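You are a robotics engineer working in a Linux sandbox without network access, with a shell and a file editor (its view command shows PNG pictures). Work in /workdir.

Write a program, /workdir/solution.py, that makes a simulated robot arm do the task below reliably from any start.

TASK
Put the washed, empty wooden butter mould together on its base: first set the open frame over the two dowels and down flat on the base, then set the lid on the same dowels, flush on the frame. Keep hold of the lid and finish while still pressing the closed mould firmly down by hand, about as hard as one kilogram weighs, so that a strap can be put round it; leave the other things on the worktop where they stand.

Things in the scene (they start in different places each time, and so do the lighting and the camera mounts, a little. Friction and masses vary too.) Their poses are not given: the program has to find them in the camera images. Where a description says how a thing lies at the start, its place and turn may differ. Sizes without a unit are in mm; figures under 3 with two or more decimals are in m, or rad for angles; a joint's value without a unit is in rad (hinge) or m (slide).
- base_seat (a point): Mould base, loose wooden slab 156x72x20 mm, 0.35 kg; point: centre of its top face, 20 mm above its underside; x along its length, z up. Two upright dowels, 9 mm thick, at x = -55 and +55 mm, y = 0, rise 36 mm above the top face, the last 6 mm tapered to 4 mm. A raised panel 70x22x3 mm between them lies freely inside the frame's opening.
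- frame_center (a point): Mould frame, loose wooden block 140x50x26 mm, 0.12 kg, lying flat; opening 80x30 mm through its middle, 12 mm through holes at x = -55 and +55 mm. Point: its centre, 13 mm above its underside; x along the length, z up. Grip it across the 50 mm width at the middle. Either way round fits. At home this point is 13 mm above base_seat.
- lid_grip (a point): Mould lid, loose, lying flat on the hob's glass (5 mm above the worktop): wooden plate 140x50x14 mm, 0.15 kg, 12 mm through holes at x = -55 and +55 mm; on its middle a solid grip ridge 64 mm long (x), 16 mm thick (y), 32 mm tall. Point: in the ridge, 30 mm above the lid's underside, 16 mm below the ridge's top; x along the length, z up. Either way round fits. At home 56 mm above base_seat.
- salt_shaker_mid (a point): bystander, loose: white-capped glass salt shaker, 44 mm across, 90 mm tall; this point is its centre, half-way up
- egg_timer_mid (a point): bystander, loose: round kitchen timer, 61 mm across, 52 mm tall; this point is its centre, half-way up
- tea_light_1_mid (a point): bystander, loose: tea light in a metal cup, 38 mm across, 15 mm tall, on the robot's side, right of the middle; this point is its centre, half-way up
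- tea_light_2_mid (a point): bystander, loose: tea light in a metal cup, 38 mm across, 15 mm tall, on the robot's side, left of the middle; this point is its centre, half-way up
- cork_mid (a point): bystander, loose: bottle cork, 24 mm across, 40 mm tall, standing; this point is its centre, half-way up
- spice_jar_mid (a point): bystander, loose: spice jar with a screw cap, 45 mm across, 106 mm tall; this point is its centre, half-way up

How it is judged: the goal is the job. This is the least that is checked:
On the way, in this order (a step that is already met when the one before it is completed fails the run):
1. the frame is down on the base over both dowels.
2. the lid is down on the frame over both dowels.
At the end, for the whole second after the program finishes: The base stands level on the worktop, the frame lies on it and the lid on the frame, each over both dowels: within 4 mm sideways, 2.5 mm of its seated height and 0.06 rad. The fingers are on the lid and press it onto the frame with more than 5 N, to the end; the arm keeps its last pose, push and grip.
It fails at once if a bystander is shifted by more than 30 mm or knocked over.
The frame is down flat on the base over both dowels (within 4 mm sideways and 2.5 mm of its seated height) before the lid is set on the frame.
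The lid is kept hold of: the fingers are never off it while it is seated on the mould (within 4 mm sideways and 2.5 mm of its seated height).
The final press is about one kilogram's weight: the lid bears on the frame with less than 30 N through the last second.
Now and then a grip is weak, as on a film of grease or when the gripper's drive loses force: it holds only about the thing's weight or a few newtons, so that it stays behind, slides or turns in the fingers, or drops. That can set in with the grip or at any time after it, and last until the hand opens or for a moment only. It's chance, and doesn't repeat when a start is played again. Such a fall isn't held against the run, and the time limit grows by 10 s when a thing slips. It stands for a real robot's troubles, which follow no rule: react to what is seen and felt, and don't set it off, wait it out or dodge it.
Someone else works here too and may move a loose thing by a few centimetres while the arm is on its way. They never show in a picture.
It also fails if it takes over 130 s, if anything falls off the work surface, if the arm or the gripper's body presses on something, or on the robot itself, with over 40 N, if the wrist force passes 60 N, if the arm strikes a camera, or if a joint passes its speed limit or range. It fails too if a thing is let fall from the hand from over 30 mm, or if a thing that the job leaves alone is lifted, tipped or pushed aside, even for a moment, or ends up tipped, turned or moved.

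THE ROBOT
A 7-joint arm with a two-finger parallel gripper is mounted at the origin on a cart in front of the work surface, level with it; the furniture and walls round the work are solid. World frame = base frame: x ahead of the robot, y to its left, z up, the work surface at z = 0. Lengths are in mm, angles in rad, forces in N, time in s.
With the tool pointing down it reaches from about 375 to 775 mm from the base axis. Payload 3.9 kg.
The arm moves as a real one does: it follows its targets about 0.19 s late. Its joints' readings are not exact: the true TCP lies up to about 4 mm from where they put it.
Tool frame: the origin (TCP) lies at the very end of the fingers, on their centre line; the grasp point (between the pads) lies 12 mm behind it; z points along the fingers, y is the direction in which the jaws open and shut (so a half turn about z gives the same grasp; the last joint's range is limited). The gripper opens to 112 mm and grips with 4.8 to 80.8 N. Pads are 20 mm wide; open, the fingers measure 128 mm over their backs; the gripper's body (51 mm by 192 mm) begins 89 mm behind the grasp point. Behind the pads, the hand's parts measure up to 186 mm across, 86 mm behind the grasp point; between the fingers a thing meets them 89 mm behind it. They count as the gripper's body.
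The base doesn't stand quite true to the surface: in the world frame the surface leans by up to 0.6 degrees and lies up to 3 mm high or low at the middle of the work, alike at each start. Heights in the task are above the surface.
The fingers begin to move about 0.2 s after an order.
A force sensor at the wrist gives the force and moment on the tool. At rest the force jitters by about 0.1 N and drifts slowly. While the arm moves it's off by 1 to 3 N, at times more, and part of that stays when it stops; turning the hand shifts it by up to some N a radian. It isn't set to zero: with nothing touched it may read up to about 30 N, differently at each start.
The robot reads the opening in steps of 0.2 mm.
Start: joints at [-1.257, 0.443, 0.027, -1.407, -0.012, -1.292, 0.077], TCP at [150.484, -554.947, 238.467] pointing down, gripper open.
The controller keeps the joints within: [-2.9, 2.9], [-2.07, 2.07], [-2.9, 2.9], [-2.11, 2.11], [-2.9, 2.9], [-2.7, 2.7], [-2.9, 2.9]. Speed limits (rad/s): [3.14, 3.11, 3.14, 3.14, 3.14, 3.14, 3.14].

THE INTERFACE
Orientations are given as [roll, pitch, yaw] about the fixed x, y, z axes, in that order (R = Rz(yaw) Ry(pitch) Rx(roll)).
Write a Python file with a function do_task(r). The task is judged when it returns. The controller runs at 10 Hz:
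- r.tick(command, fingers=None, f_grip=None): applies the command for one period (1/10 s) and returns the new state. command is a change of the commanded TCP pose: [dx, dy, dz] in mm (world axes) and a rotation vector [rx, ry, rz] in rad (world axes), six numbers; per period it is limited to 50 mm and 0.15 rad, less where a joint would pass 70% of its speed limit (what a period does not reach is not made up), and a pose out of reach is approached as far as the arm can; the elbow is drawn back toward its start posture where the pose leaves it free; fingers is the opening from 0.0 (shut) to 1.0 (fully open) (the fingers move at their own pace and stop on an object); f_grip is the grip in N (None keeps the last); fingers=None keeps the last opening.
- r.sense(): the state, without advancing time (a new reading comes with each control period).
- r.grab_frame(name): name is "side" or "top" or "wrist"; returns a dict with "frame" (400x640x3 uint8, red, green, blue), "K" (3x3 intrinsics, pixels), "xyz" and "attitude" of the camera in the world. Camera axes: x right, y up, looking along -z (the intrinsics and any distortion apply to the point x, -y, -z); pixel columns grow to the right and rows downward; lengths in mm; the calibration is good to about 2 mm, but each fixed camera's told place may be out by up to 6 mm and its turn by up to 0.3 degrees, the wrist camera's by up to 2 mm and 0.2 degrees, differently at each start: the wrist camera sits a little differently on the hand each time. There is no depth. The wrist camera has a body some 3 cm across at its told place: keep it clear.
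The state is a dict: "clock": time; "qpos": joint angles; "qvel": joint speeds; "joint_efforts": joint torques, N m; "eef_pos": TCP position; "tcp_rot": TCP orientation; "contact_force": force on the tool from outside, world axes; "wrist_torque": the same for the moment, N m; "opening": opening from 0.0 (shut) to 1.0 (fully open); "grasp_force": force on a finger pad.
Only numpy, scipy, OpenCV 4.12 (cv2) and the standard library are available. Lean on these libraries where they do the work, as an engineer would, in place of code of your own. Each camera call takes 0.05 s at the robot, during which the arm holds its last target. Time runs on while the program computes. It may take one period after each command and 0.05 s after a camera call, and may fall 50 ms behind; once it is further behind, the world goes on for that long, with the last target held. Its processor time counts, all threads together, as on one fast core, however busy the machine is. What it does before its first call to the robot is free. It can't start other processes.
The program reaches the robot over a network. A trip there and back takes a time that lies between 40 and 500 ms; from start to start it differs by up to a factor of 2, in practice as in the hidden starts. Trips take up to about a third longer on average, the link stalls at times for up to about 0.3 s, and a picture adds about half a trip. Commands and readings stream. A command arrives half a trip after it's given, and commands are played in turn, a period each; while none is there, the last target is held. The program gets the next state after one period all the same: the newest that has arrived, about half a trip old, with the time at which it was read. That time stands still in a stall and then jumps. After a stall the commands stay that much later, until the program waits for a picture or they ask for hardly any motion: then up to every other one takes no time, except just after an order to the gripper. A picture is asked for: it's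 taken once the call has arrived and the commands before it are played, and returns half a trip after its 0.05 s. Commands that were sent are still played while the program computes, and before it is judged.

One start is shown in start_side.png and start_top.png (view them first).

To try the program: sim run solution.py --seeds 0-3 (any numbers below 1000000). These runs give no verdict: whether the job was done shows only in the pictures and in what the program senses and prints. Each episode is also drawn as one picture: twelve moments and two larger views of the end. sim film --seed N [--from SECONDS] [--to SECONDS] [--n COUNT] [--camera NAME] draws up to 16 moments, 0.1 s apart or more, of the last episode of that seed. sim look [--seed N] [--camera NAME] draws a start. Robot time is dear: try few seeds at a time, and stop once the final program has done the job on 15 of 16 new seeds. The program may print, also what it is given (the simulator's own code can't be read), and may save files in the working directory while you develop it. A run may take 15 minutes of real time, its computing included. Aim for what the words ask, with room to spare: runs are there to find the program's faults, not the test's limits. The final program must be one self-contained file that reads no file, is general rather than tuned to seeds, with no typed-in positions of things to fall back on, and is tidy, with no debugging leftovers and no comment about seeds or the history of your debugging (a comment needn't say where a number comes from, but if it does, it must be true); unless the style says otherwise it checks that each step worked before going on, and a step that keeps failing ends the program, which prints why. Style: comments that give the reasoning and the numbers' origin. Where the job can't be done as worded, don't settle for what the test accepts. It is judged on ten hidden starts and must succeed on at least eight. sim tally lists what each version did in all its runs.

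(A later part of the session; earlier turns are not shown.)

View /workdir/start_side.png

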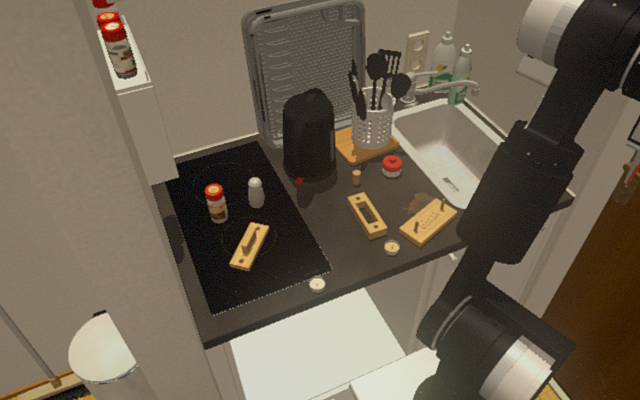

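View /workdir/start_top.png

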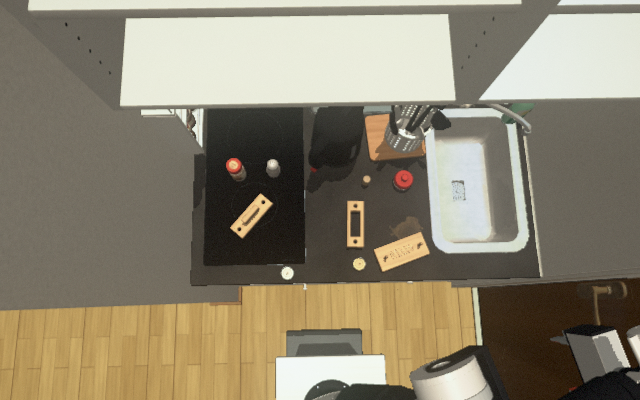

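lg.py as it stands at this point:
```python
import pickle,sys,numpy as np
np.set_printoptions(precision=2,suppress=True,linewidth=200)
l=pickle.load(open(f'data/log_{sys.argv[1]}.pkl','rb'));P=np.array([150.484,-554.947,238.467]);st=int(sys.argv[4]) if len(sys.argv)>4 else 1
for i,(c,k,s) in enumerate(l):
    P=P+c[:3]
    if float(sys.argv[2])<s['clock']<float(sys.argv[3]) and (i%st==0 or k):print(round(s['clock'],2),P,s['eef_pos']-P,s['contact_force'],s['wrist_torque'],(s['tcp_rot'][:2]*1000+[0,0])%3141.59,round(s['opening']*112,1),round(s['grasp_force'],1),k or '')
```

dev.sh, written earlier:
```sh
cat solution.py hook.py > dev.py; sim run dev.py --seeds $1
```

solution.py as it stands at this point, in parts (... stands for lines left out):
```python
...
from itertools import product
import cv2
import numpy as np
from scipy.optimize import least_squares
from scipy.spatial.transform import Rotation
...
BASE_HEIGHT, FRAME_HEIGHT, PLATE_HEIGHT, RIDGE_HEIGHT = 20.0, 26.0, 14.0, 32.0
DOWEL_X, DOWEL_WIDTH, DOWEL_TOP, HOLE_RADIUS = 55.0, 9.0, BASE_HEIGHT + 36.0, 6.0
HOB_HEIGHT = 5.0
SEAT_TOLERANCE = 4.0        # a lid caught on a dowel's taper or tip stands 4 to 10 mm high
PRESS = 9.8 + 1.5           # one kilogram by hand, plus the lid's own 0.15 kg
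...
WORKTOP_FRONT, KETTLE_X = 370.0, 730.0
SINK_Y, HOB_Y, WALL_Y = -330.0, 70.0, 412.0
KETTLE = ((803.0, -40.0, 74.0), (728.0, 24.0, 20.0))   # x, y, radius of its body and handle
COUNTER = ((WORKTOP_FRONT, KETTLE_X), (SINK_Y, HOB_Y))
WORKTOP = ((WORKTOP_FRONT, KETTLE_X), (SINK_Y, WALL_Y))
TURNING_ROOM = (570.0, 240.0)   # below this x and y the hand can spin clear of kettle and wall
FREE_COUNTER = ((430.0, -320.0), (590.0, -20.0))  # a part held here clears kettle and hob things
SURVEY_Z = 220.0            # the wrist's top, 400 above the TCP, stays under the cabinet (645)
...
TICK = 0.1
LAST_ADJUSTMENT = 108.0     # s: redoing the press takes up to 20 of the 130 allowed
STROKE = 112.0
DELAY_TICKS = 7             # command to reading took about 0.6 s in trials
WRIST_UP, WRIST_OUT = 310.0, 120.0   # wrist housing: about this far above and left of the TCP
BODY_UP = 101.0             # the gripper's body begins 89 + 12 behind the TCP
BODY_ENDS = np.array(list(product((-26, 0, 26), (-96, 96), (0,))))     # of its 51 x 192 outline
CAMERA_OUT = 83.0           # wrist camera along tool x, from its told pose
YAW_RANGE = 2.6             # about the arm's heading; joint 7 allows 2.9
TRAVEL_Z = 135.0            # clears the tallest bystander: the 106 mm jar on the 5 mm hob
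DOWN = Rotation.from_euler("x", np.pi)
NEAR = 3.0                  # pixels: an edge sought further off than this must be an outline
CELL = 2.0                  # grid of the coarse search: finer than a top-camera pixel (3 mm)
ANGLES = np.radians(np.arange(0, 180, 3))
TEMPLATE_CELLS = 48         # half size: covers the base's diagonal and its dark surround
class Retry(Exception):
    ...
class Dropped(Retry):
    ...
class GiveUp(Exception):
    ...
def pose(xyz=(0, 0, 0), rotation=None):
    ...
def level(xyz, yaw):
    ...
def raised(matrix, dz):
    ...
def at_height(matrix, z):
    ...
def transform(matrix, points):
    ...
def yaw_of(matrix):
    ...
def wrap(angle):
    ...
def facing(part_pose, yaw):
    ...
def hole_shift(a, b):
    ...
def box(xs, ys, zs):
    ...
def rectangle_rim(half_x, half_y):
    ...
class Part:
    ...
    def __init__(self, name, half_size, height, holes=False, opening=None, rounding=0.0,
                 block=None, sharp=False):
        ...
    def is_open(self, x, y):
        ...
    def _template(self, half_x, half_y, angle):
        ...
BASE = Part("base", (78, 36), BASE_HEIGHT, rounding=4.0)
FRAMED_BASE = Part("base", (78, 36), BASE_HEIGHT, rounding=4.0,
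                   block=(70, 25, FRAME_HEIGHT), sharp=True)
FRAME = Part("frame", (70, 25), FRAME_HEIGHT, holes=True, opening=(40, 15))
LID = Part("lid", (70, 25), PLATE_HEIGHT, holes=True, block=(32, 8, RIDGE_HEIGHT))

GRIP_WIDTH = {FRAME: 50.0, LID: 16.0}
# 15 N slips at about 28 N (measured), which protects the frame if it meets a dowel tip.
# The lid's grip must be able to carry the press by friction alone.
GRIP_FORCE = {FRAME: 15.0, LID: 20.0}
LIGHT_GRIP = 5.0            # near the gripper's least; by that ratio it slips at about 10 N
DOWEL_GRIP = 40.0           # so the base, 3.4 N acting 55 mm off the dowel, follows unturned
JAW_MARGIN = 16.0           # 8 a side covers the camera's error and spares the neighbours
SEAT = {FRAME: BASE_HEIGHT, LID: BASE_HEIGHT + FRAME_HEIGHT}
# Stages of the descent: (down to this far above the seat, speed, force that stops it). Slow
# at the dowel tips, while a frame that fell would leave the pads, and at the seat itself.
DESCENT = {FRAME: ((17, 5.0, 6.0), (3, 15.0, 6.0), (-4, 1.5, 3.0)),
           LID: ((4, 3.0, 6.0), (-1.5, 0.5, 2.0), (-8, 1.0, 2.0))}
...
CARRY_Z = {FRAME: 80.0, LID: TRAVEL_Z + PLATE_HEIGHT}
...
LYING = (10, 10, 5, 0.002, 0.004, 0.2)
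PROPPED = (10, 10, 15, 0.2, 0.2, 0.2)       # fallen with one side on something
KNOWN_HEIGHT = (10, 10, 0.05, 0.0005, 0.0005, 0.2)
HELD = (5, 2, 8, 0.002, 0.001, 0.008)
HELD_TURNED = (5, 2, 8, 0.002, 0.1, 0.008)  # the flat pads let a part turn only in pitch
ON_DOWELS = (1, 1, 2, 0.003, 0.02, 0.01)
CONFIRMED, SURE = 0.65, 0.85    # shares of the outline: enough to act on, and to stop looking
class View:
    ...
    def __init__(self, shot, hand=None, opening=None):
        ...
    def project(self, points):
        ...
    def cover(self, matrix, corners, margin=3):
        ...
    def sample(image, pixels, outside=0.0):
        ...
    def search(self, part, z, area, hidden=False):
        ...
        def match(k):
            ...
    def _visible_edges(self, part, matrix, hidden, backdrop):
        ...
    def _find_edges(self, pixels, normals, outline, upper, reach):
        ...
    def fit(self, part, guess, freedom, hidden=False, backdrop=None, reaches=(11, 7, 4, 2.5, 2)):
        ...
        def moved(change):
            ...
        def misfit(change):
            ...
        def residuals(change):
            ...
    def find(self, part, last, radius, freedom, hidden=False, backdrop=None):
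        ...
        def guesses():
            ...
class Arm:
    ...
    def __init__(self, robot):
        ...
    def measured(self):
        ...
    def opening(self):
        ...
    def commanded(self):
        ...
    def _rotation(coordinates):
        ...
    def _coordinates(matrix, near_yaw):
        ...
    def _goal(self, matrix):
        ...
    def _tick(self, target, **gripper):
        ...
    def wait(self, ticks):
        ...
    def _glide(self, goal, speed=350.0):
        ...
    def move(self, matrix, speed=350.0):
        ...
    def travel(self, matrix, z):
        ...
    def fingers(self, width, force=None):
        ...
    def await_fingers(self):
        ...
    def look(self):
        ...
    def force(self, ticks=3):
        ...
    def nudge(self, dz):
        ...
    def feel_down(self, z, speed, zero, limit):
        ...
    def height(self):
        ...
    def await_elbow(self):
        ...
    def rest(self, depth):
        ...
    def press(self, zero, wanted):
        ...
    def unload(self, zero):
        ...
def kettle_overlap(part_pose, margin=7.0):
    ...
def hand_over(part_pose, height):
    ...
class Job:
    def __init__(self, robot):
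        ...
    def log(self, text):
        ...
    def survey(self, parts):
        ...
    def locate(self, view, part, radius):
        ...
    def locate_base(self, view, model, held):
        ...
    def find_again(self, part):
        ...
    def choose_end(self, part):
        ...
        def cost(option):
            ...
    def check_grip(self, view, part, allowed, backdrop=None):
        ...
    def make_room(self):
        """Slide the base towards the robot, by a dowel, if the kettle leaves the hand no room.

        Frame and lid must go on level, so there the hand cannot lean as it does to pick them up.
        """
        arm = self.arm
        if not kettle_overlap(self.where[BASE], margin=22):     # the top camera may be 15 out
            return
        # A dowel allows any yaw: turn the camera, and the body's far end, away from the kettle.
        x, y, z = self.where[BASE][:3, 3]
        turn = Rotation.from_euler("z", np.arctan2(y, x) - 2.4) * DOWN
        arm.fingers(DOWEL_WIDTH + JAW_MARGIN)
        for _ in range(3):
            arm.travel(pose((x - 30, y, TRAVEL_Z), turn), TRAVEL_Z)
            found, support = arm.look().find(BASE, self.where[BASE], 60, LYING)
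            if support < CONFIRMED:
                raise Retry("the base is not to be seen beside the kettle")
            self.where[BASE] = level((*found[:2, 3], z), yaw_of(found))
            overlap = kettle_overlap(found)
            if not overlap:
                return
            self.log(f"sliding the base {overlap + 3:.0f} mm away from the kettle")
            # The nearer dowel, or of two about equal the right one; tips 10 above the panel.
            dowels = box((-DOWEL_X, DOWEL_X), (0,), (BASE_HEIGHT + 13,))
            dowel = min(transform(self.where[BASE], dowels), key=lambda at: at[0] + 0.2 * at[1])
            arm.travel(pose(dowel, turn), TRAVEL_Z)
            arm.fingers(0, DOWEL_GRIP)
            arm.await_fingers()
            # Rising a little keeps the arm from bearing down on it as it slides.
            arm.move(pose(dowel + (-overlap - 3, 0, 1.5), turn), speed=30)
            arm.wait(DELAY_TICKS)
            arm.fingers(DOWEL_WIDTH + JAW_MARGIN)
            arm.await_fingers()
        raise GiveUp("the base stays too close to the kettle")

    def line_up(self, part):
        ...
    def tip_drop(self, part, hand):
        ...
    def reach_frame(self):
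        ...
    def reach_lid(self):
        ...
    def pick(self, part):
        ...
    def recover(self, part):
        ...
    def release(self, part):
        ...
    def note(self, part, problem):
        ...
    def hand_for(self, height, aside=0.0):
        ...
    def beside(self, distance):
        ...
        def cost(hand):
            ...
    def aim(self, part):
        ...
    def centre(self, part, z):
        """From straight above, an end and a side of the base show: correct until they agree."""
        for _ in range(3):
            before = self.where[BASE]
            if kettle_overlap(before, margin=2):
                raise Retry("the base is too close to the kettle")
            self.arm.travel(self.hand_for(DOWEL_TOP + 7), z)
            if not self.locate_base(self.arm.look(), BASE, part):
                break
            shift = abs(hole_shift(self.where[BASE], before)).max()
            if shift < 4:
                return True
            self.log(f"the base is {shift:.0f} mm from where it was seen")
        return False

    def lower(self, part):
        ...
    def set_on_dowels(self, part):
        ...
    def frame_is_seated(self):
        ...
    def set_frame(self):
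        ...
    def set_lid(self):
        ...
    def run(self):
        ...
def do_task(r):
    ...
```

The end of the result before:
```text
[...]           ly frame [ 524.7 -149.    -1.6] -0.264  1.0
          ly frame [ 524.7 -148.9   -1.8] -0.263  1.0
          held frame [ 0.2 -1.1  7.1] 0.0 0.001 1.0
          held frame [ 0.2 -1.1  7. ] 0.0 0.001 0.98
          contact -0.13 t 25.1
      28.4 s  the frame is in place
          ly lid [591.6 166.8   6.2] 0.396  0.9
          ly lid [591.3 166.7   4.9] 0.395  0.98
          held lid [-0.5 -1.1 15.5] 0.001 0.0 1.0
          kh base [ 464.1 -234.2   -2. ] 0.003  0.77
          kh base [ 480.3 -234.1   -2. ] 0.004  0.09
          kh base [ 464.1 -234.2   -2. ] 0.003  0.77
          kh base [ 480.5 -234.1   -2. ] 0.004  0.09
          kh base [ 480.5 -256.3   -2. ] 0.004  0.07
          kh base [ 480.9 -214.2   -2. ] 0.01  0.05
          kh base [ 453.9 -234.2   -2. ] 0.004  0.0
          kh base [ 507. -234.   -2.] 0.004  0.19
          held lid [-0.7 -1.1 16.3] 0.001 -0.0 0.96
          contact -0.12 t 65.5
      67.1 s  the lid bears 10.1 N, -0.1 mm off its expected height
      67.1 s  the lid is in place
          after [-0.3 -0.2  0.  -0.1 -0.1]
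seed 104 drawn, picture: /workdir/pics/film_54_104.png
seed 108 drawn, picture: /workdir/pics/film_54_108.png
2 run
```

```bash
cd /workdir && python3 lg.py 5f03 8 21 | cut -c1-170; sim film --seed 104 --from 7 --to 21 --n 12 --camera wrist
```

```text
8.07 [ 664.62 -154.18  103.52] [-11.12  11.71  33.83] [ 0.9  -6.05  6.41] [ 0.08 -0.04 -0.05] [4.47 4.01] 25.1 0.0 
8.17 [ 664.62 -154.18   84.  ] [-4.83  4.74 52.85] [ 1.33 -6.68  6.45] [ 0.08 -0.05 -0.05] [4.09 3.77] 25.1 0.0 
8.28 [ 664.62 -154.18   64.48] [-1.49  1.15 70.32] [ 0.73 -5.76  6.08] [ 0.07 -0.08 -0.05] [3.08 3.05] 25.1 0.0 
8.38 [ 664.62 -154.18   47.94] [-1.34  0.47 81.98] [-0.44 -5.68  5.76] [ 0.12  0.05 -0.05] [3141.54 3141.44] 25.1 0.0 
8.47 [ 664.62 -154.18   36.88] [ 2.01 -0.19 83.72] [ 1.1  -6.09  6.48] [ 0.1  -0.06 -0.04] [4.21 4.38] 25.1 0.0 
8.57 [ 664.62 -154.18   33.  ] [ 1.67  0.13 72.58] [ 1.32 -5.47  6.76] [ 0.1  -0.02 -0.06] [2.77 3.33] 25.1 0.0 
8.67 [ 664.62 -154.18   33.  ] [ 1.38  0.48 54.03] [ 0.63 -5.85  6.24] [ 0.1  -0.02 -0.05] [1.24 2.39] 25.1 0.0 {'fingers': 0.0, 'f_grip': 40.0}
8.77 [ 664.62 -154.18   33.  ] [ 1.29  0.74 35.73] [ 0.7  -5.19  5.61] [ 0.09 -0.03 -0.04] [0.4  2.01] 25.1 0.0 
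8.88 [ 664.62 -154.18   33.  ] [ 0.95  0.92 18.55] [ 0.93 -5.93  4.24] [ 0.1  -0.03 -0.04] [3141.19    1.43] 25.1 0.0 
8.97 [ 664.62 -154.18   33.  ] [0.38 1.05 8.33] [ 0.53 -5.03  5.18] [ 0.11 -0.03 -0.05] [3140.54    0.6 ] 25.1 0.0 
9.07 [ 664.62 -154.18   33.  ] [0.16 1.   2.84] [ 1.2  -6.16  5.06] [ 0.12 -0.03 -0.04] [3140.84    0.34] 25.1 0.0 
9.17 [ 664.62 -154.18   33.  ] [0.25 0.33 1.29] [ 0.84 -6.07  5.72] [ 0.11 -0.03 -0.05] [0.48 0.75] 19.9 0.0 
9.28 [ 664.62 -154.18   33.  ] [ 0.13 -0.43  0.99] [ 0.79 -5.33  7.63] [ 0.23  0.03 -0.05] [1.31 0.81] 8.1 40.3 
9.38 [ 664.62 -154.18   33.  ] [ 0.19 -0.72  0.99] [ 0.28 -4.63 10.25] [ 0.38  0.08 -0.04] [1.69 1.02] 7.8 40.0 
9.47 [ 664.62 -154.18   33.  ] [ 0.23 -0.73  0.94] [-0.88 -4.32 14.28] [ 0.39  0.37 -0.05] [1.92 0.65] 7.8 40.0 
9.57 [ 664.26 -154.18   33.02] [ 0.68 -0.75  0.9 ] [-1.27 -4.41 15.53] [ 0.42  0.44 -0.05] [1.97 0.72] 7.8 40.0 
9.68 [ 663.21 -154.18   33.08] [ 1.78 -0.79  0.84] [-1.27 -4.28 16.72] [ 0.45  0.48 -0.04] [2.04 0.68] 7.8 40.0 
9.78 [ 661.51 -154.18   33.19] [ 3.56 -0.81  0.76] [-1.64 -4.08 17.8 ] [ 0.48  0.54 -0.05] [2.15 0.69] 7.8 40.0 
9.87 [ 659.28 -154.18   33.32] [ 5.83 -0.83  0.57] [-1.8  -3.99 18.78] [ 0.5   0.59 -0.05] [2.14 0.67] 7.8 40.0 
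9.97 [ 656.64 -154.18   33.48] [ 8.51 -0.85  0.41] [-0.56 -3.92 22.74] [ 0.54  0.32 -0.04] [2.22 0.72] 7.8 40.0 
10.07 [ 653.74 -154.18   33.66] [11.39 -0.91  0.18] [-0.78 -2.88 32.05] [ 0.75  0.37 -0.04] [2.47 0.72] 7.8 40.0 
10.18 [ 650.76 -154.18   33.84] [14.37 -0.87 -0.09] [ 0.52 -2.61 38.29] [ 0.77  0.13 -0.04] [3.37 1.58] 7.8 40.0 
10.27 [ 647.86 -154.18   34.01] [17.29 -0.87 -0.23] [ 4.72 -5.14 34.93] [ 0.19 -0.7  -0.04] [5.81 4.13] 7.8 40.0 
10.38 [ 645.22 -154.18   34.17] [19.05 -1.03 -0.36] [ 7.45 -5.76 32.77] [ 0.03 -1.24 -0.06] [8.02 6.58] 7.8 40.0 
10.47 [ 642.99 -154.18   34.31] [18.82 -1.   -0.51] [ 6.63 -6.77 32.37] [-0.1  -1.14 -0.14] [7.97 6.38] 7.8 40.0 
10.57 [ 641.29 -154.18   34.41] [17.73 -0.78 -0.7 ] [ 5.85 -6.44 31.58] [-0.12 -0.99 -0.16] [7.37 5.64] 7.8 40.0 
10.67 [ 640.24 -154.18   34.48] [15.8  -0.38 -0.74] [ 5.24 -6.05 31.09] [-0.09 -0.88 -0.18] [6.9  5.01] 7.8 40.0 
10.77 [ 639.88 -154.18   34.5 ] [13.35  0.07 -0.79] [ 4.84 -6.74 30.95] [-0.08 -0.85 -0.16] [6.62 4.55] 7.8 40.0 
10.88 [ 639.88 -154.18   34.5 ] [10.58  0.44 -0.77] [ 4.49 -5.82 29.77] [ 0.08 -0.84 -0.17] [6.48 4.18] 7.8 40.0 
10.97 [ 639.88 -154.18   34.5 ] [ 8.31  0.36 -0.84] [ 5.23 -5.58 29.56] [ 0.12 -0.81 -0.16] [6.48 3.24] 7.8 40.0 
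11.07 [ 639.88 -154.18   34.5 ] [ 6.47  0.27 -0.84] [ 4.4  -5.37 28.45] [ 0.09 -0.8  -0.17] [6.68 2.63] 7.8 40.0 
11.17 [ 639.88 -154.18   34.5 ] [ 5.3   0.31 -0.83] [ 4.6  -5.55 28.32] [ 0.05 -0.8  -0.16] [6.74 2.26] 7.8 40.0 
11.28 [ 639.88 -154.18   34.5 ] [ 4.75  0.35 -0.83] [ 4.71 -6.19 28.21] [-0.04 -0.8  -0.15] [6.83 2.23] 7.8 40.0 
11.37 [ 639.88 -154.18   34.5 ] [ 4.56  0.4  -0.86] [ 4.78 -5.29 28.33] [ 0.11 -0.84 -0.16] [6.52 2.57] 7.8 40.0 
11.47 [ 639.88 -154.18   34.5 ] [ 4.42  0.32 -0.83] [ 4.56 -4.45 28.66] [ 0.29 -0.83 -0.16] [6.26 2.81] 7.8 40.0 
11.57 [ 639.88 -154.18   34.5 ] [ 4.31  0.32 -0.84] [ 4.69 -4.08 28.63] [ 0.35 -0.8  -0.16] [6.12 2.71] 7.8 40.0 {'fingers': 0.22321428571428573, 'f_grip': None}
11.67 [ 639.88 -154.18   34.5 ] [ 4.24  0.29 -0.85] [ 4.6  -3.86 28.93] [ 0.4  -0.78 -0.16] [6.08 2.66] 7.8 40.0 
11.78 [ 639.88 -154.18   34.5 ] [ 4.17  0.23 -0.85] [ 4.31 -3.63 28.87] [ 0.46 -0.77 -0.16] [6.01 2.63] 7.8 40.0 
11.88 [ 639.88 -154.18   34.5 ] [ 4.12  0.24 -0.85] [ 4.2  -3.15 29.07] [ 0.5  -0.74 -0.16] [5.99 2.57] 7.8 40.0 
11.97 [ 639.88 -154.18   34.5 ] [ 4.06  0.21 -0.86] [ 4.12 -3.16 28.98] [ 0.55 -0.72 -0.16] [5.9  2.55] 7.8 40.0 
12.07 [ 639.88 -154.18   34.5 ] [ 1.6   0.3  -2.34] [-0.18 -5.76  6.17] [ 0.08 -0.01 -0.04] [   2.82 3140.83] 12.8 0.0 
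12.17 [ 639.88 -154.18   34.5 ] [ 0.37  0.68 -3.08] [ 0.87 -5.47  5.5 ] [ 0.11 -0.03 -0.05] [   0.41 3140.13] 22.7 0.0 
12.28 [ 639.88 -154.18   34.5 ] [ 0.36  1.11 -3.19] [ 1.36 -5.83  5.62] [ 0.1  -0.03 -0.05] [3140.84 3141.12] 24.9 0.0 
12.37 [ 639.88 -154.18   34.5 ] [ 0.37  1.31 -3.22] [ 1.04 -5.62  5.59] [ 0.13 -0.03 -0.05] [3140.36    0.02] 24.9 0.0 
12.47 [ 639.88 -154.18   38.32] [ 0.25  0.61 -6.54] [ 0.73 -5.67  5.7 ] [ 0.1  -0.03 -0.04] [3141.14    0.04] 25.1 0.0 
12.57 [ 639.88 -154.18   49.22] [  0.06   0.28 -16.18] [ 0.81 -5.42  5.45] [ 0.1  -0.03 -0.05] [0.06 0.09] 25.1 0.0 
12.67 [ 639.88 -154.18   65.52] [  0.17   0.2  -31.71] [ 0.83 -5.47  5.6 ] [ 0.11 -0.03 -0.04] [0.56 0.63] 25.1 0.0 
12.78 [ 639.88 -154.18   84.75] [  0.16   0.21 -50.48] [ 0.86 -5.33  5.66] [ 0.11 -0.03 -0.03] [0.69 0.78] 25.1 0.0 
12.87 [ 639.88 -154.18  103.98] [ -0.4    0.3  -68.79] [ 1.07 -5.16  5.35] [ 0.11 -0.05 -0.05] [3141.51 3141.48] 25.1 0.0 
12.97 [ 639.88 -154.18  120.28] [ -2.78   0.25 -80.9 ] [ 1.66 -5.9   4.69] [ 0.11 -0.04 -0.05] [3138.62 3137.97] 25.1 0.0 
13.07 [ 639.88 -154.18  131.17] [ -3.53  -0.45 -81.46] [ 1.25 -5.58  4.98] [ 0.1  -0.02 -0.05] [3138.11 3136.55] 25.1 0.0 
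13.17 [ 639.88 -154.18  135.  ] [ -2.25  -1.59 -70.33] [ 0.6  -6.47  5.55] [ 0.1  -0.05 -0.04] [3140.97 3138.13] 25.1 0.0 
13.28 [ 638.16 -150.69  135.  ] [ -0.12  -6.38 -50.39] [ 1.1  -5.15  5.14] [ 0.12 -0.03 -0.05] [   1.74 3138.61] 25.1 0.0 
13.37 [ 633.48 -141.14  135.  ] [  4.53 -16.74 -33.77] [ 0.52 -6.51  6.1 ] [ 0.1  -0.03 -0.04] [   2.93 3138.65] 25.1 0.0 
13.47 [ 627.09 -128.1   135.  ] [ 11.29 -29.55 -16.97] [ 0.45 -6.34  5.83] [ 0.09 -0.02 -0.04] [   3.55 3139.83] 25.1 0.0 
13.57 [ 620.69 -115.07  135.  ] [ 18.38 -41.55  -7.42] [ 0.69 -5.39  6.21] [ 0.1  -0.04 -0.04] [   3.3  3141.41] 25.1 0.0 
13.67 [ 616.01 -105.52  135.  ] [ 22.78 -49.73  -2.6 ] [ 0.55 -4.99  5.35] [ 0.12  0.02 -0.04] [2.31 0.45] 25.1 0.0 
13.78 [ 614.3  -102.03  135.  ] [ 23.44 -50.93   0.53] [ 1.5  -6.88  6.47] [-0.01 -0.08 -0.05] [3.1  2.34] 25.1 0.0 
13.87 [ 614.3  -102.03  135.  ] [ 18.29 -41.13   0.27] [ 0.42 -5.9   6.48] [ 0.05 -0.03 -0.04] [3139.94    0.06] 25.1 0.0 
13.97 [ 614.3  -102.03  135.  ] [ 13.46 -26.32  -0.07] [ 1.03 -5.35  4.45] [ 0.13 -0.03 -0.05] [3138.62    1.62] 25.1 0.0 
14.07 [ 614.3  -102.03  135.  ] [  7.99 -13.97   0.36] [ 1.13 -4.99  6.29] [ 0.15 -0.02 -0.06] [3139.84    1.62] 25.1 0.0 
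14.69 [ 614.3  -102.03  135.  ] [-0.06 -0.22 -0.33] [ 0.87 -5.77  5.62] [ 0.11 -0.03 -0.05] [0.26 0.32] 25.1 0.0 
14.8 [ 615.76 -104.66  135.  ] [-1.55  2.48 -0.36] [ 0.94 -5.93  5.75] [ 0.11 -0.02 -0.05] [0.2  0.28] 25.1 0.0 
14.9 [ 619.88 -112.03  135.  ] [-5.66  9.93 -0.34] [ 0.71 -5.76  5.7 ] [ 0.11 -0.03 -0.05] [0.22 0.28] 25.1 0.0 
15.0 [ 625.82 -122.69  135.  ] [-11.58  20.62  -0.19] [ 0.59 -5.7   5.59] [ 0.11 -0.03 -0.05] [0.36 0.47] 25.1 0.0 
15.1 [ 632.41 -134.52  135.  ] [-18.08  32.49   0.21] [ 0.82 -6.01  5.9 ] [ 0.1  -0.03 -0.05] [0.78 0.97] 25.1 0.0 
15.2 [ 638.35 -145.18  135.  ] [-24.02  43.15   0.22] [ 0.85 -5.72  5.51] [ 0.12 -0.03 -0.04] [0.78 0.98] 25.1 0.0 
15.3 [ 642.47 -152.56  135.  ] [-25.1   48.89   2.36] [ 0.67 -5.02  5.25] [ 0.2  -0.   -0.05] [4.27 5.41] 25.1 0.0 
15.39 [ 643.93 -155.19  135.  ] [-22.14  44.27   4.27] [ 0.77 -4.34  5.96] [ 0.15 -0.01 -0.05] [5.83 7.38] 25.1 0.0 
15.5 [ 643.93 -155.19  131.12] [-16.75  31.9    6.94] [ 1.17 -6.15  5.81] [ 0.1  -0.02 -0.04] [3.69 5.49] 25.1 0.0 
15.6 [ 643.93 -155.19  120.06] [-11.06  20.46  16.21] [ 1.13 -5.26  6.05] [ 0.08 -0.04 -0.04] [2.12 2.99] 25.1 0.0 
15.7 [ 643.93 -155.19  103.52] [-6.06 10.65 31.55] [ 1.42 -5.49  5.97] [ 0.07 -0.05 -0.04] [0.87 1.61] 25.1 0.0 
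15.8 [ 643.93 -155.19   84.  ] [-2.72  4.   50.45] [ 0.68 -6.74  5.32] [ 0.06 -0.05 -0.05] [0.41 0.97] 25.1 0.0 
15.9 [ 643.93 -155.19   64.48] [-1.19  1.11 68.55] [ 1.   -6.44  6.57] [ 0.08 -0.06 -0.04] [0.21 0.64] 25.1 0.0 
16.0 [ 643.93 -155.19   47.94] [-0.26  0.33 81.06] [ 0.01 -5.67  6.79] [ 0.11 -0.01 -0.06] [3141.42    0.22] 25.1 0.0 
16.1 [ 643.93 -155.19   36.88] [ 2.28  0.1  81.95] [ 0.29 -5.6   6.18] [ 0.1  -0.05 -0.04] [3.13 4.38] 25.1 0.0 
16.19 [ 643.93 -155.19   33.  ] [ 1.78  0.71 70.54] [ 0.39 -6.32  5.62] [ 0.11 -0.02 -0.05] [0.99 3.71] 25.1 0.0 
16.29 [ 643.93 -155.19   33.  ] [ 1.74  1.27 52.04] [ 0.06 -6.91  5.2 ] [ 0.11 -0.02 -0.04] [3140.85    3.66] 25.1 0.0 {'fingers': 0.0, 'f_grip': 40.0}
16.39 [ 643.93 -155.19   33.  ] [ 1.71  1.78 33.75] [-0.31 -5.75  5.42] [ 0.09 -0.03 -0.04] [3139.43    3.81] 25.1 0.0 
16.5 [ 643.93 -155.19   33.  ] [ 1.31  1.85 16.9 ] [-0.12 -6.47  5.25] [ 0.12 -0.04 -0.05] [3138.34    3.52] 25.1 0.0 
16.6 [ 643.93 -155.19   33.  ] [0.19 0.16 6.72] [ 1.06 -5.62  5.46] [ 0.11 -0.02 -0.04] [3139.05    1.49] 25.1 0.0 
16.69 [ 643.93 -155.19   33.  ] [-0.22 -0.91  2.47] [ 1.09 -5.79  4.87] [ 0.1  -0.02 -0.05] [3140.18    0.91] 25.1 0.0 
16.8 [ 643.93 -155.19   33.  ] [-0.08 -1.55  1.11] [ 0.86 -5.6   5.53] [ 0.09 -0.02 -0.06] [0.05 1.42] 18.2 0.0 
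16.9 [ 643.93 -155.19   33.  ] [-0.03 -1.38  0.9 ] [ 0.86 -5.9   6.68] [ 0.03  0.05 -0.04] [0.79 1.34] 8.1 40.1 
16.99 [ 643.93 -155.19   33.  ] [ 0.15 -1.22  0.88] [ 0.89 -6.64  7.6 ] [-0.08  0.06 -0.04] [1.61 1.25] 7.8 40.0 
17.09 [ 643.93 -155.19   33.  ] [ 0.34 -0.94  0.92] [ 0.84 -6.77  7.93] [-0.13  0.03 -0.04] [2.01 1.44] 7.8 40.0 
17.2 [ 643.05 -155.19   33.22] [ 1.3  -0.66  0.66] [ 0.88 -6.93  9.22] [-0.16  0.04 -0.03] [2.1  1.47] 7.8 40.0 
17.3 [ 640.93 -155.19   33.75] [ 3.47 -0.55  0.13] [ 0.96 -6.93  9.67] [-0.21  0.02 -0.03] [2.13 1.51] 7.8 40.0 
17.39 [ 638.8  -155.19   34.28] [ 5.58 -0.49 -0.43] [ 0.71 -7.23 10.88] [-0.22  0.04 -0.03] [2.11 1.47] 7.8 40.0 
17.5 [ 637.92 -155.19   34.5 ] [ 6.47 -0.51 -0.68] [-0.05 -6.99 16.53] [-0.19  0.23 -0.03] [2.1  1.39] 7.8 40.0 
17.6 [ 637.92 -155.19   34.5 ] [ 6.46 -0.51 -0.7 ] [ 0.36 -6.66 20.86] [-0.18  0.11 -0.04] [2.17 1.45] 7.8 40.0 
17.69 [ 637.92 -155.19   34.5 ] [ 6.44 -0.52 -0.81] [ 0.76 -3.13 38.66] [ 0.61  0.06 -0.04] [2.71 1.79] 7.8 40.0 
17.79 [ 637.92 -155.19   34.5 ] [ 6.47 -0.52 -0.82] [ 4.49 -3.91 36.31] [ 0.46 -0.74 -0.04] [4.81 3.4 ] 7.8 40.0 
17.89 [ 637.92 -155.19   34.5 ] [ 6.13 -0.59 -0.82] [ 6.58 -5.09 32.63] [ 0.21 -1.24 -0.04] [6.9  5.14] 7.8 40.0 
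17.99 [ 637.92 -155.19   34.5 ] [ 5.08 -0.74 -0.82] [ 6.54 -4.99 32.43] [ 0.24 -1.23 -0.09] [6.89 4.51] 7.8 40.0 
18.1 [ 637.92 -155.19   34.5 ] [ 4.66 -0.8  -0.83] [ 6.39 -5.31 32.35] [ 0.23 -1.24 -0.08] [6.91 4.28] 7.8 40.0 
18.2 [ 637.92 -155.19   34.5 ] [ 4.57 -0.82 -0.82] [ 6.65 -5.09 32.35] [ 0.23 -1.25 -0.09] [6.99 4.23] 7.8 40.0 
18.3 [ 637.92 -155.19   34.5 ] [ 4.53 -0.82 -0.81] [ 6.66 -5.06 32.51] [ 0.24 -1.24 -0.09] [6.99 4.24] 7.8 40.0 {'fingers': 0.22321428571428573, 'f_grip': None}
18.4 [ 637.92 -155.19   34.5 ] [ 4.52 -0.8  -0.83] [ 6.57 -5.01 32.46] [ 0.25 -1.25 -0.09] [6.96 4.26] 7.8 40.0 
18.5 [ 637.92 -155.19   34.5 ] [ 4.53 -0.81 -0.82] [ 6.6  -5.07 32.52] [ 0.24 -1.24 -0.08] [6.98 4.29] 7.8 40.0 
18.6 [ 637.92 -155.19   34.5 ] [ 4.54 -0.81 -0.81] [ 6.73 -5.05 32.43] [ 0.24 -1.26 -0.09] [6.99 4.29] 7.8 40.0 
18.69 [ 637.92 -155.19   34.5 ] [ 4.51 -0.82 -0.84] [ 6.54 -4.95 32.42] [ 0.25 -1.24 -0.09] [6.98 4.24] 7.8 40.0 
18.79 [ 637.92 -155.19   34.5 ] [ 1.11 -0.18 -2.93] [ 0.18 -5.7   4.4 ] [ 0.14  0.01 -0.05] [   2.45 3141.15] 13.7 0.0 
18.89 [ 637.92 -155.19   34.5 ] [ 0.01  0.02 -3.54] [ 1.16 -5.44  5.82] [ 0.09 -0.05 -0.05] [   1.16 3139.74] 23.0 0.0 
18.99 [ 637.92 -155.19   34.5 ] [-0.24  0.11 -3.53] [ 1.02 -5.41  5.42] [ 0.11 -0.03 -0.05] [   0.63 3139.19] 24.9 0.0 
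19.09 [ 637.92 -155.19   34.5 ] [-0.76  0.57 -3.6 ] [ 0.84 -5.55  5.25] [ 0.1  -0.02 -0.05] [3140.31 3138.84] 24.9 0.0 
19.2 [ 637.92 -155.19   38.32] [-0.87  0.83 -7.01] [ 1.03 -5.65  5.53] [ 0.11 -0.04 -0.05] [3139.76 3139.14] 25.1 0.0 
19.29 [ 637.92 -155.19   49.22] [ -0.58   0.83 -16.73] [ 1.13 -5.88  5.73] [ 0.1  -0.02 -0.03] [3140.56 3140.28] 25.1 0.0 
19.39 [ 637.92 -155.19   65.52] [ -0.36   0.87 -32.12] [ 0.69 -5.79  5.45] [ 0.11 -0.04 -0.05] [3141.15 3141.17] 25.1 0.0 
19.5 [ 637.92 -155.19   84.75] [ -0.45   0.46 -50.78] [ 0.79 -5.94  5.21] [ 0.09 -0.04 -0.05] [   0.12 3141.13] 25.1 0.0 
19.59 [ 637.92 -155.19  103.98] [ -1.09   0.44 -68.87] [ 1.31 -5.57  4.88] [ 0.1  -0.05 -0.05] [3141.04 3140.13] 25.1 0.0 
19.7 [ 637.92 -155.19  120.28] [ -3.42   0.82 -80.6 ] [ 0.69 -5.96  4.9 ] [ 0.11 -0.   -0.06] [3137.89 3136.6 ] 25.1 0.0 
19.79 [ 637.92 -155.19  131.17] [ -3.24   0.7  -81.42] [ 0.66 -6.21  5.45] [ 0.1  -0.02 -0.05] [3138.17 3136.55] 25.1 0.0 
19.9 [ 637.92 -155.19  135.  ] [ -1.66  -0.09 -67.3 ] [ 1.08 -5.88  5.24] [ 0.11 -0.05 -0.04] [3141.48 3138.33] 25.1 0.0 
19.99 [ 636.34 -151.63  135.  ] [  0.3   -4.21 -50.36] [ 0.37 -5.6   5.15] [ 0.11 -0.03 -0.04] [   1.75 3138.63] 25.1 0.0 
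20.1 [ 632.01 -141.9   135.  ] [  4.74 -14.31 -30.9 ] [ 0.86 -6.26  6.07] [ 0.11 -0.02 -0.04] [   2.97 3138.85] 25.1 0.0 
20.2 [ 626.11 -128.61  135.  ] [ 10.94 -27.49 -15.93] [ 2.   -6.03  6.36] [ 0.11 -0.02 -0.05] [   3.48 3139.87] 25.1 0.0 
20.3 [ 620.2  -115.32  135.  ] [ 17.44 -40.22  -6.21] [ 1.1  -5.31  6.14] [ 0.1  -0.04 -0.04] [3.25 0.03] 25.1 0.0 
20.4 [ 615.88 -105.59  135.  ] [ 21.29 -48.97  -2.09] [ 0.82 -5.52  5.18] [ 0.09 -0.   -0.05] [2.48 0.48] 25.1 0.0 
20.5 [ 614.3  -102.03  135.  ] [ 21.58 -50.44   0.6 ] [ 2.01 -6.87  6.66] [-0.01 -0.09 -0.05] [2.82 2.33] 25.1 0.0 
20.6 [ 614.3  -102.03  135.  ] [ 16.14 -39.66   0.25] [ 0.9  -5.98  5.27] [ 0.05 -0.03 -0.05] [3139.76    0.22] 25.1 0.0 
20.69 [ 614.3  -102.03  135.  ] [ 11.98 -25.92  -0.02] [ 0.8  -5.9   5.99] [ 0.14 -0.03 -0.04] [3138.66    1.64] 25.1 0.0 
20.79 [ 614.3  -102.03  135.  ] [  6.99 -13.5    0.36] [ 0.88 -5.24  5.4 ] [ 0.15 -0.01 -0.05] [3139.81    1.63] 25.1 0.0 
picture: /workdir/pics/part_3_104.png
```

```bash
cd /workdir && python3 - <<'E'
s=open('solution.py').read()
def rep(a,b):
    global s
    assert s.count(a)==1,a
    s=s.replace(a,b)
rep("Slide the base towards the robot, by a dowel,","Move the base towards the robot, by a dowel,")
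rep('''        for _ in range(3):
            arm.travel(pose((x - 30''','''        for tries_left in (2, 1, 0):
            arm.travel(pose((x - 30''')
rep('''            overlap = kettle_overlap(found)
            if not overlap:
                return
            self.log(f"sliding the base {overlap + 3:.0f} mm away from the kettle")
''','''            if not kettle_overlap(found, margin=4):
                return
            if not tries_left:
                raise GiveUp("the base stays too close to the kettle")
            back = kettle_overlap(found, margin=10)
            self.log(f"moving the base {back:.0f} mm away from the kettle")
''')
rep('''            # Rising a little keeps the arm from bearing down on it as it slides.
            arm.move(pose(dowel + (-overlap - 3, 0, 1.5), turn), speed=30)
            arm.wait(DELAY_TICKS)
''','''            # Lifted a little: when it was slid, the arm bore down on it with 33 N.
            for step in ((0, 0, 8), (-back, 0, 8), (-back, 0, 2)):
                arm.move(pose(dowel + step, turn), speed=50)
            arm.wait(3)
''')
rep('''            arm.await_fingers()
        raise GiveUp("the base stays too close to the kettle")
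''','''            arm.await_fingers()
''')
rep("Lifted a little: when it was slid, the arm bore down on it with 33 N.","Lifted a little: in a slide, the sticking shoulder would bear down on it.")
rep("so the base, 3.4 N acting 55 mm off the dowel, follows unturned","firm, as the base's 3.4 N act 55 mm off the dowel")
rep("kettle_overlap(before, margin=2)","kettle_overlap(before, margin=0)")
open('solution.py','w').write(s)
E
python3 -m pyflakes solution.py; bash dev.sh 104
```

```text
seed 104: ran (83.47 s, 0.08 s of it while the program computed)
  peaks (forces smoothed over 0.04 s; joint_speed as a share of its limit): {'wrist_N': 19.12, 'joint_speed': 0.44}
  printed:
    ID 5f03
          ly base [655.4 -99.9   0.7] 1.734  1.0
       7.0 s  moving the base 25 mm away from the kettle
          ly base [659.6 -97.4   0.7] 1.748  0.11
          ly base [ 631.1 -102.5    0.7] 1.741  1.0
          ly frame [517.4 -39.1  -0. ] -0.895  1.0
          ly frame [517.7 -38.9  -0.5] -0.896  1.0
          held frame [-0.3 -1.4  7.5] -0.0 0.0 1.0
          held frame [-0.2 -1.4  7.5] -0.0 -0.0 1.0
          contact 0.61 t 36.3
      39.7 s  the frame is in place
          ly lid [595.  155.1   5.7] -2.208  1.0
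          ly lid [595.2 155.    5.9] -2.208  1.0
          held lid [-0.  -1.4 14.6] -0.002 -0.0 1.0
          held lid [-0.  -1.4 15.5] -0.002 -0.001 1.0
          contact -0.17 t 74.5
      79.8 s  the lid bears 14.7 N, -0.5 mm off its expected height
      79.8 s  the lid is in place
          after [ 0.1 -0.   0.   0.  -0.1]
seed 104 drawn, picture: /workdir/pics/film_55_104.png
1 run
```

View /workdir/pics/film_55_104.png

```bash
cd /workdir && python3 - <<'E'
import pickle,numpy as np
l=pickle.load(open('data/log_5f03.pkl','rb'))
F=np.array([s['contact_force'] for c,k,s in l]);t=np.array([s['clock'] for c,k,s in l])
d=F-F[0]
print([(round(float(a),1),np.round(b).tolist()) for a,b in zip(t,d) if np.linalg.norm(b)>6][::2])
E
```

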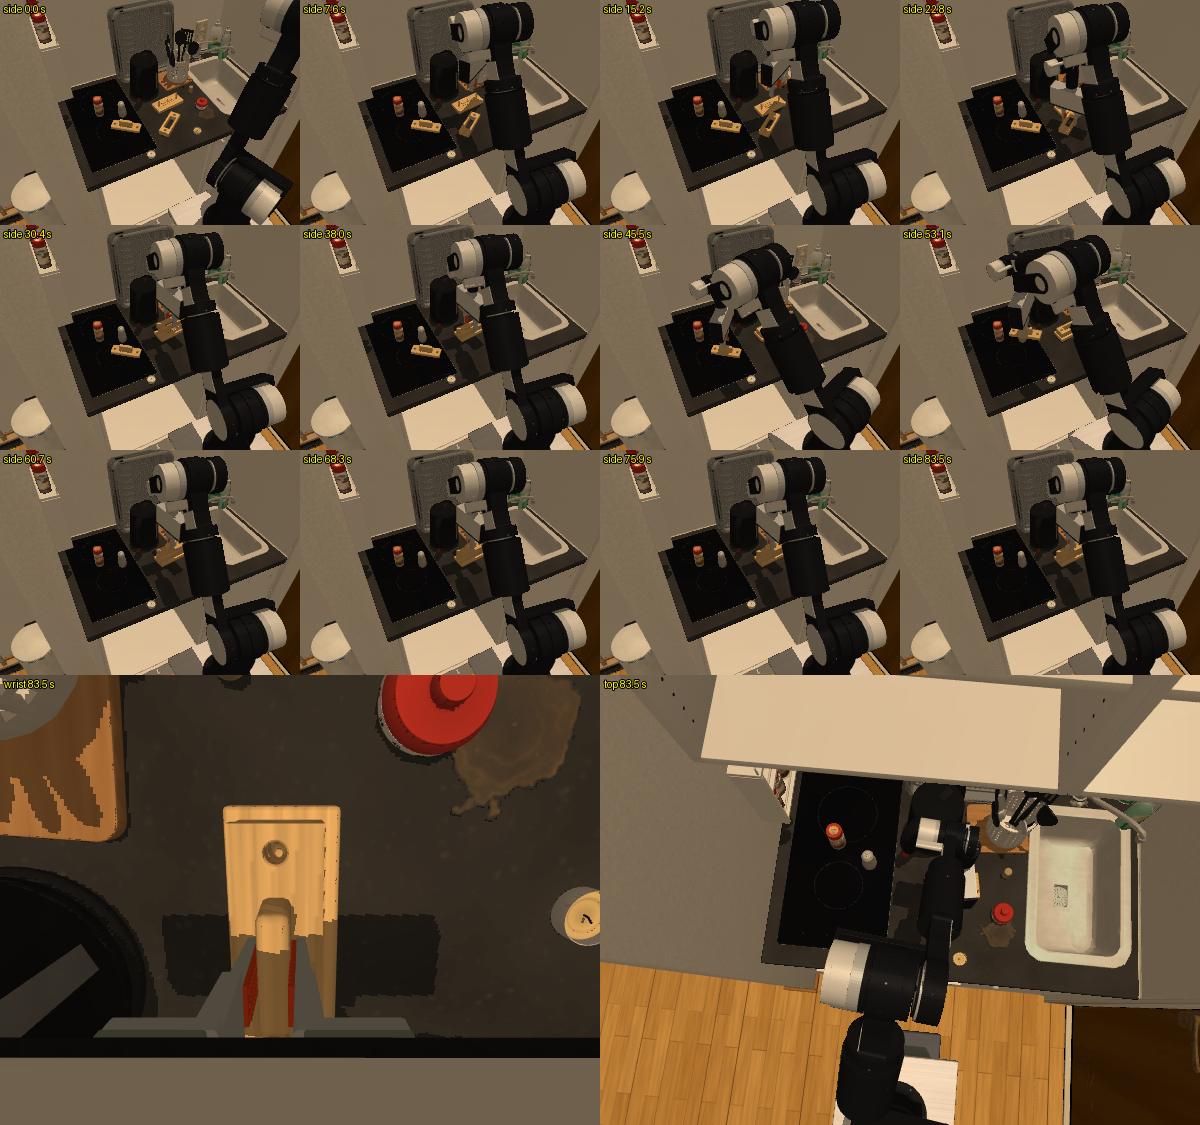

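```text
[(9.5, [-2.0, 1.0, 9.0]), (9.7, [-3.0, 1.0, 11.0]), (9.9, [-3.0, 1.0, 13.0]), (10.1, [-3.0, 1.0, 15.0]), (21.4, [2.0, 0.0, 10.0]), (21.6, [1.0, 0.0, 11.0]), (21.8, [1.0, 0.0, 9.0]), (36.6, [-2.0, 1.0, 7.0]), (36.8, [-2.0, 1.0, 8.0]), (49.2, [-2.0, -0.0, 6.0]), (49.4, [-2.0, 0.0, 9.0]), (49.6, [-3.0, -0.0, 11.0]), (49.9, [-2.0, 1.0, 11.0]), (50.1, [-1.0, -1.0, 11.0]), (50.3, [-3.0, -0.0, 14.0]), (50.5, [-4.0, -0.0, 18.0]), (50.7, [2.0, 0.0, 7.0]), (75.2, [-1.0, 1.0, 7.0]), (75.5, [-1.0, 1.0, 7.0]), (75.7, [-1.0, 1.0, 7.0]), (76.1, [-1.0, 1.0, 6.0]), (77.0, [-2.0, 1.0, 6.0]), (77.1, [-2.0, 1.0, 6.0]), (77.3, [-2.0, 1.0, 6.0]), (77.5, [-2.0, 1.0, 6.0]), (77.7, [-2.0, 1.0, 6.0]), (77.9, [-2.0, 1.0, 6.0]), (78.2, [-2.0, 1.0, 6.0]), (78.3, [-4.0, 2.0, 13.0]), (78.5, [-4.0, 1.0, 13.0]), (78.8, [-4.0, 1.0, 13.0]), (78.9, [-4.0, 1.0, 13.0]), (79.2, [-4.0, 1.0, 13.0]), (79.3, [-4.0, 2.0, 13.0]), (79.5, [-4.0, 2.0, 13.0]), (79.7, [-4.0, 2.0, 13.0]), (80.0, [-4.0, 1.0, 13.0]), (80.1, [-4.0, 1.0, 13.0]), (80.3, [-4.0, 1.0, 13.0]), (80.5, [-4.0, 1.0, 13.0]), (80.7, [-4.0, 1.0, 13.0]), (80.9, [-4.0, 1.0, 13.0]), (81.2, [-4.0, 1.0, 13.0]), (81.3, [-4.0, 1.0, 13.0]), (81.5, [-4.0, 1.0, 13.0]), (81.7, [-4.0, 1.0, 13.0])]
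```

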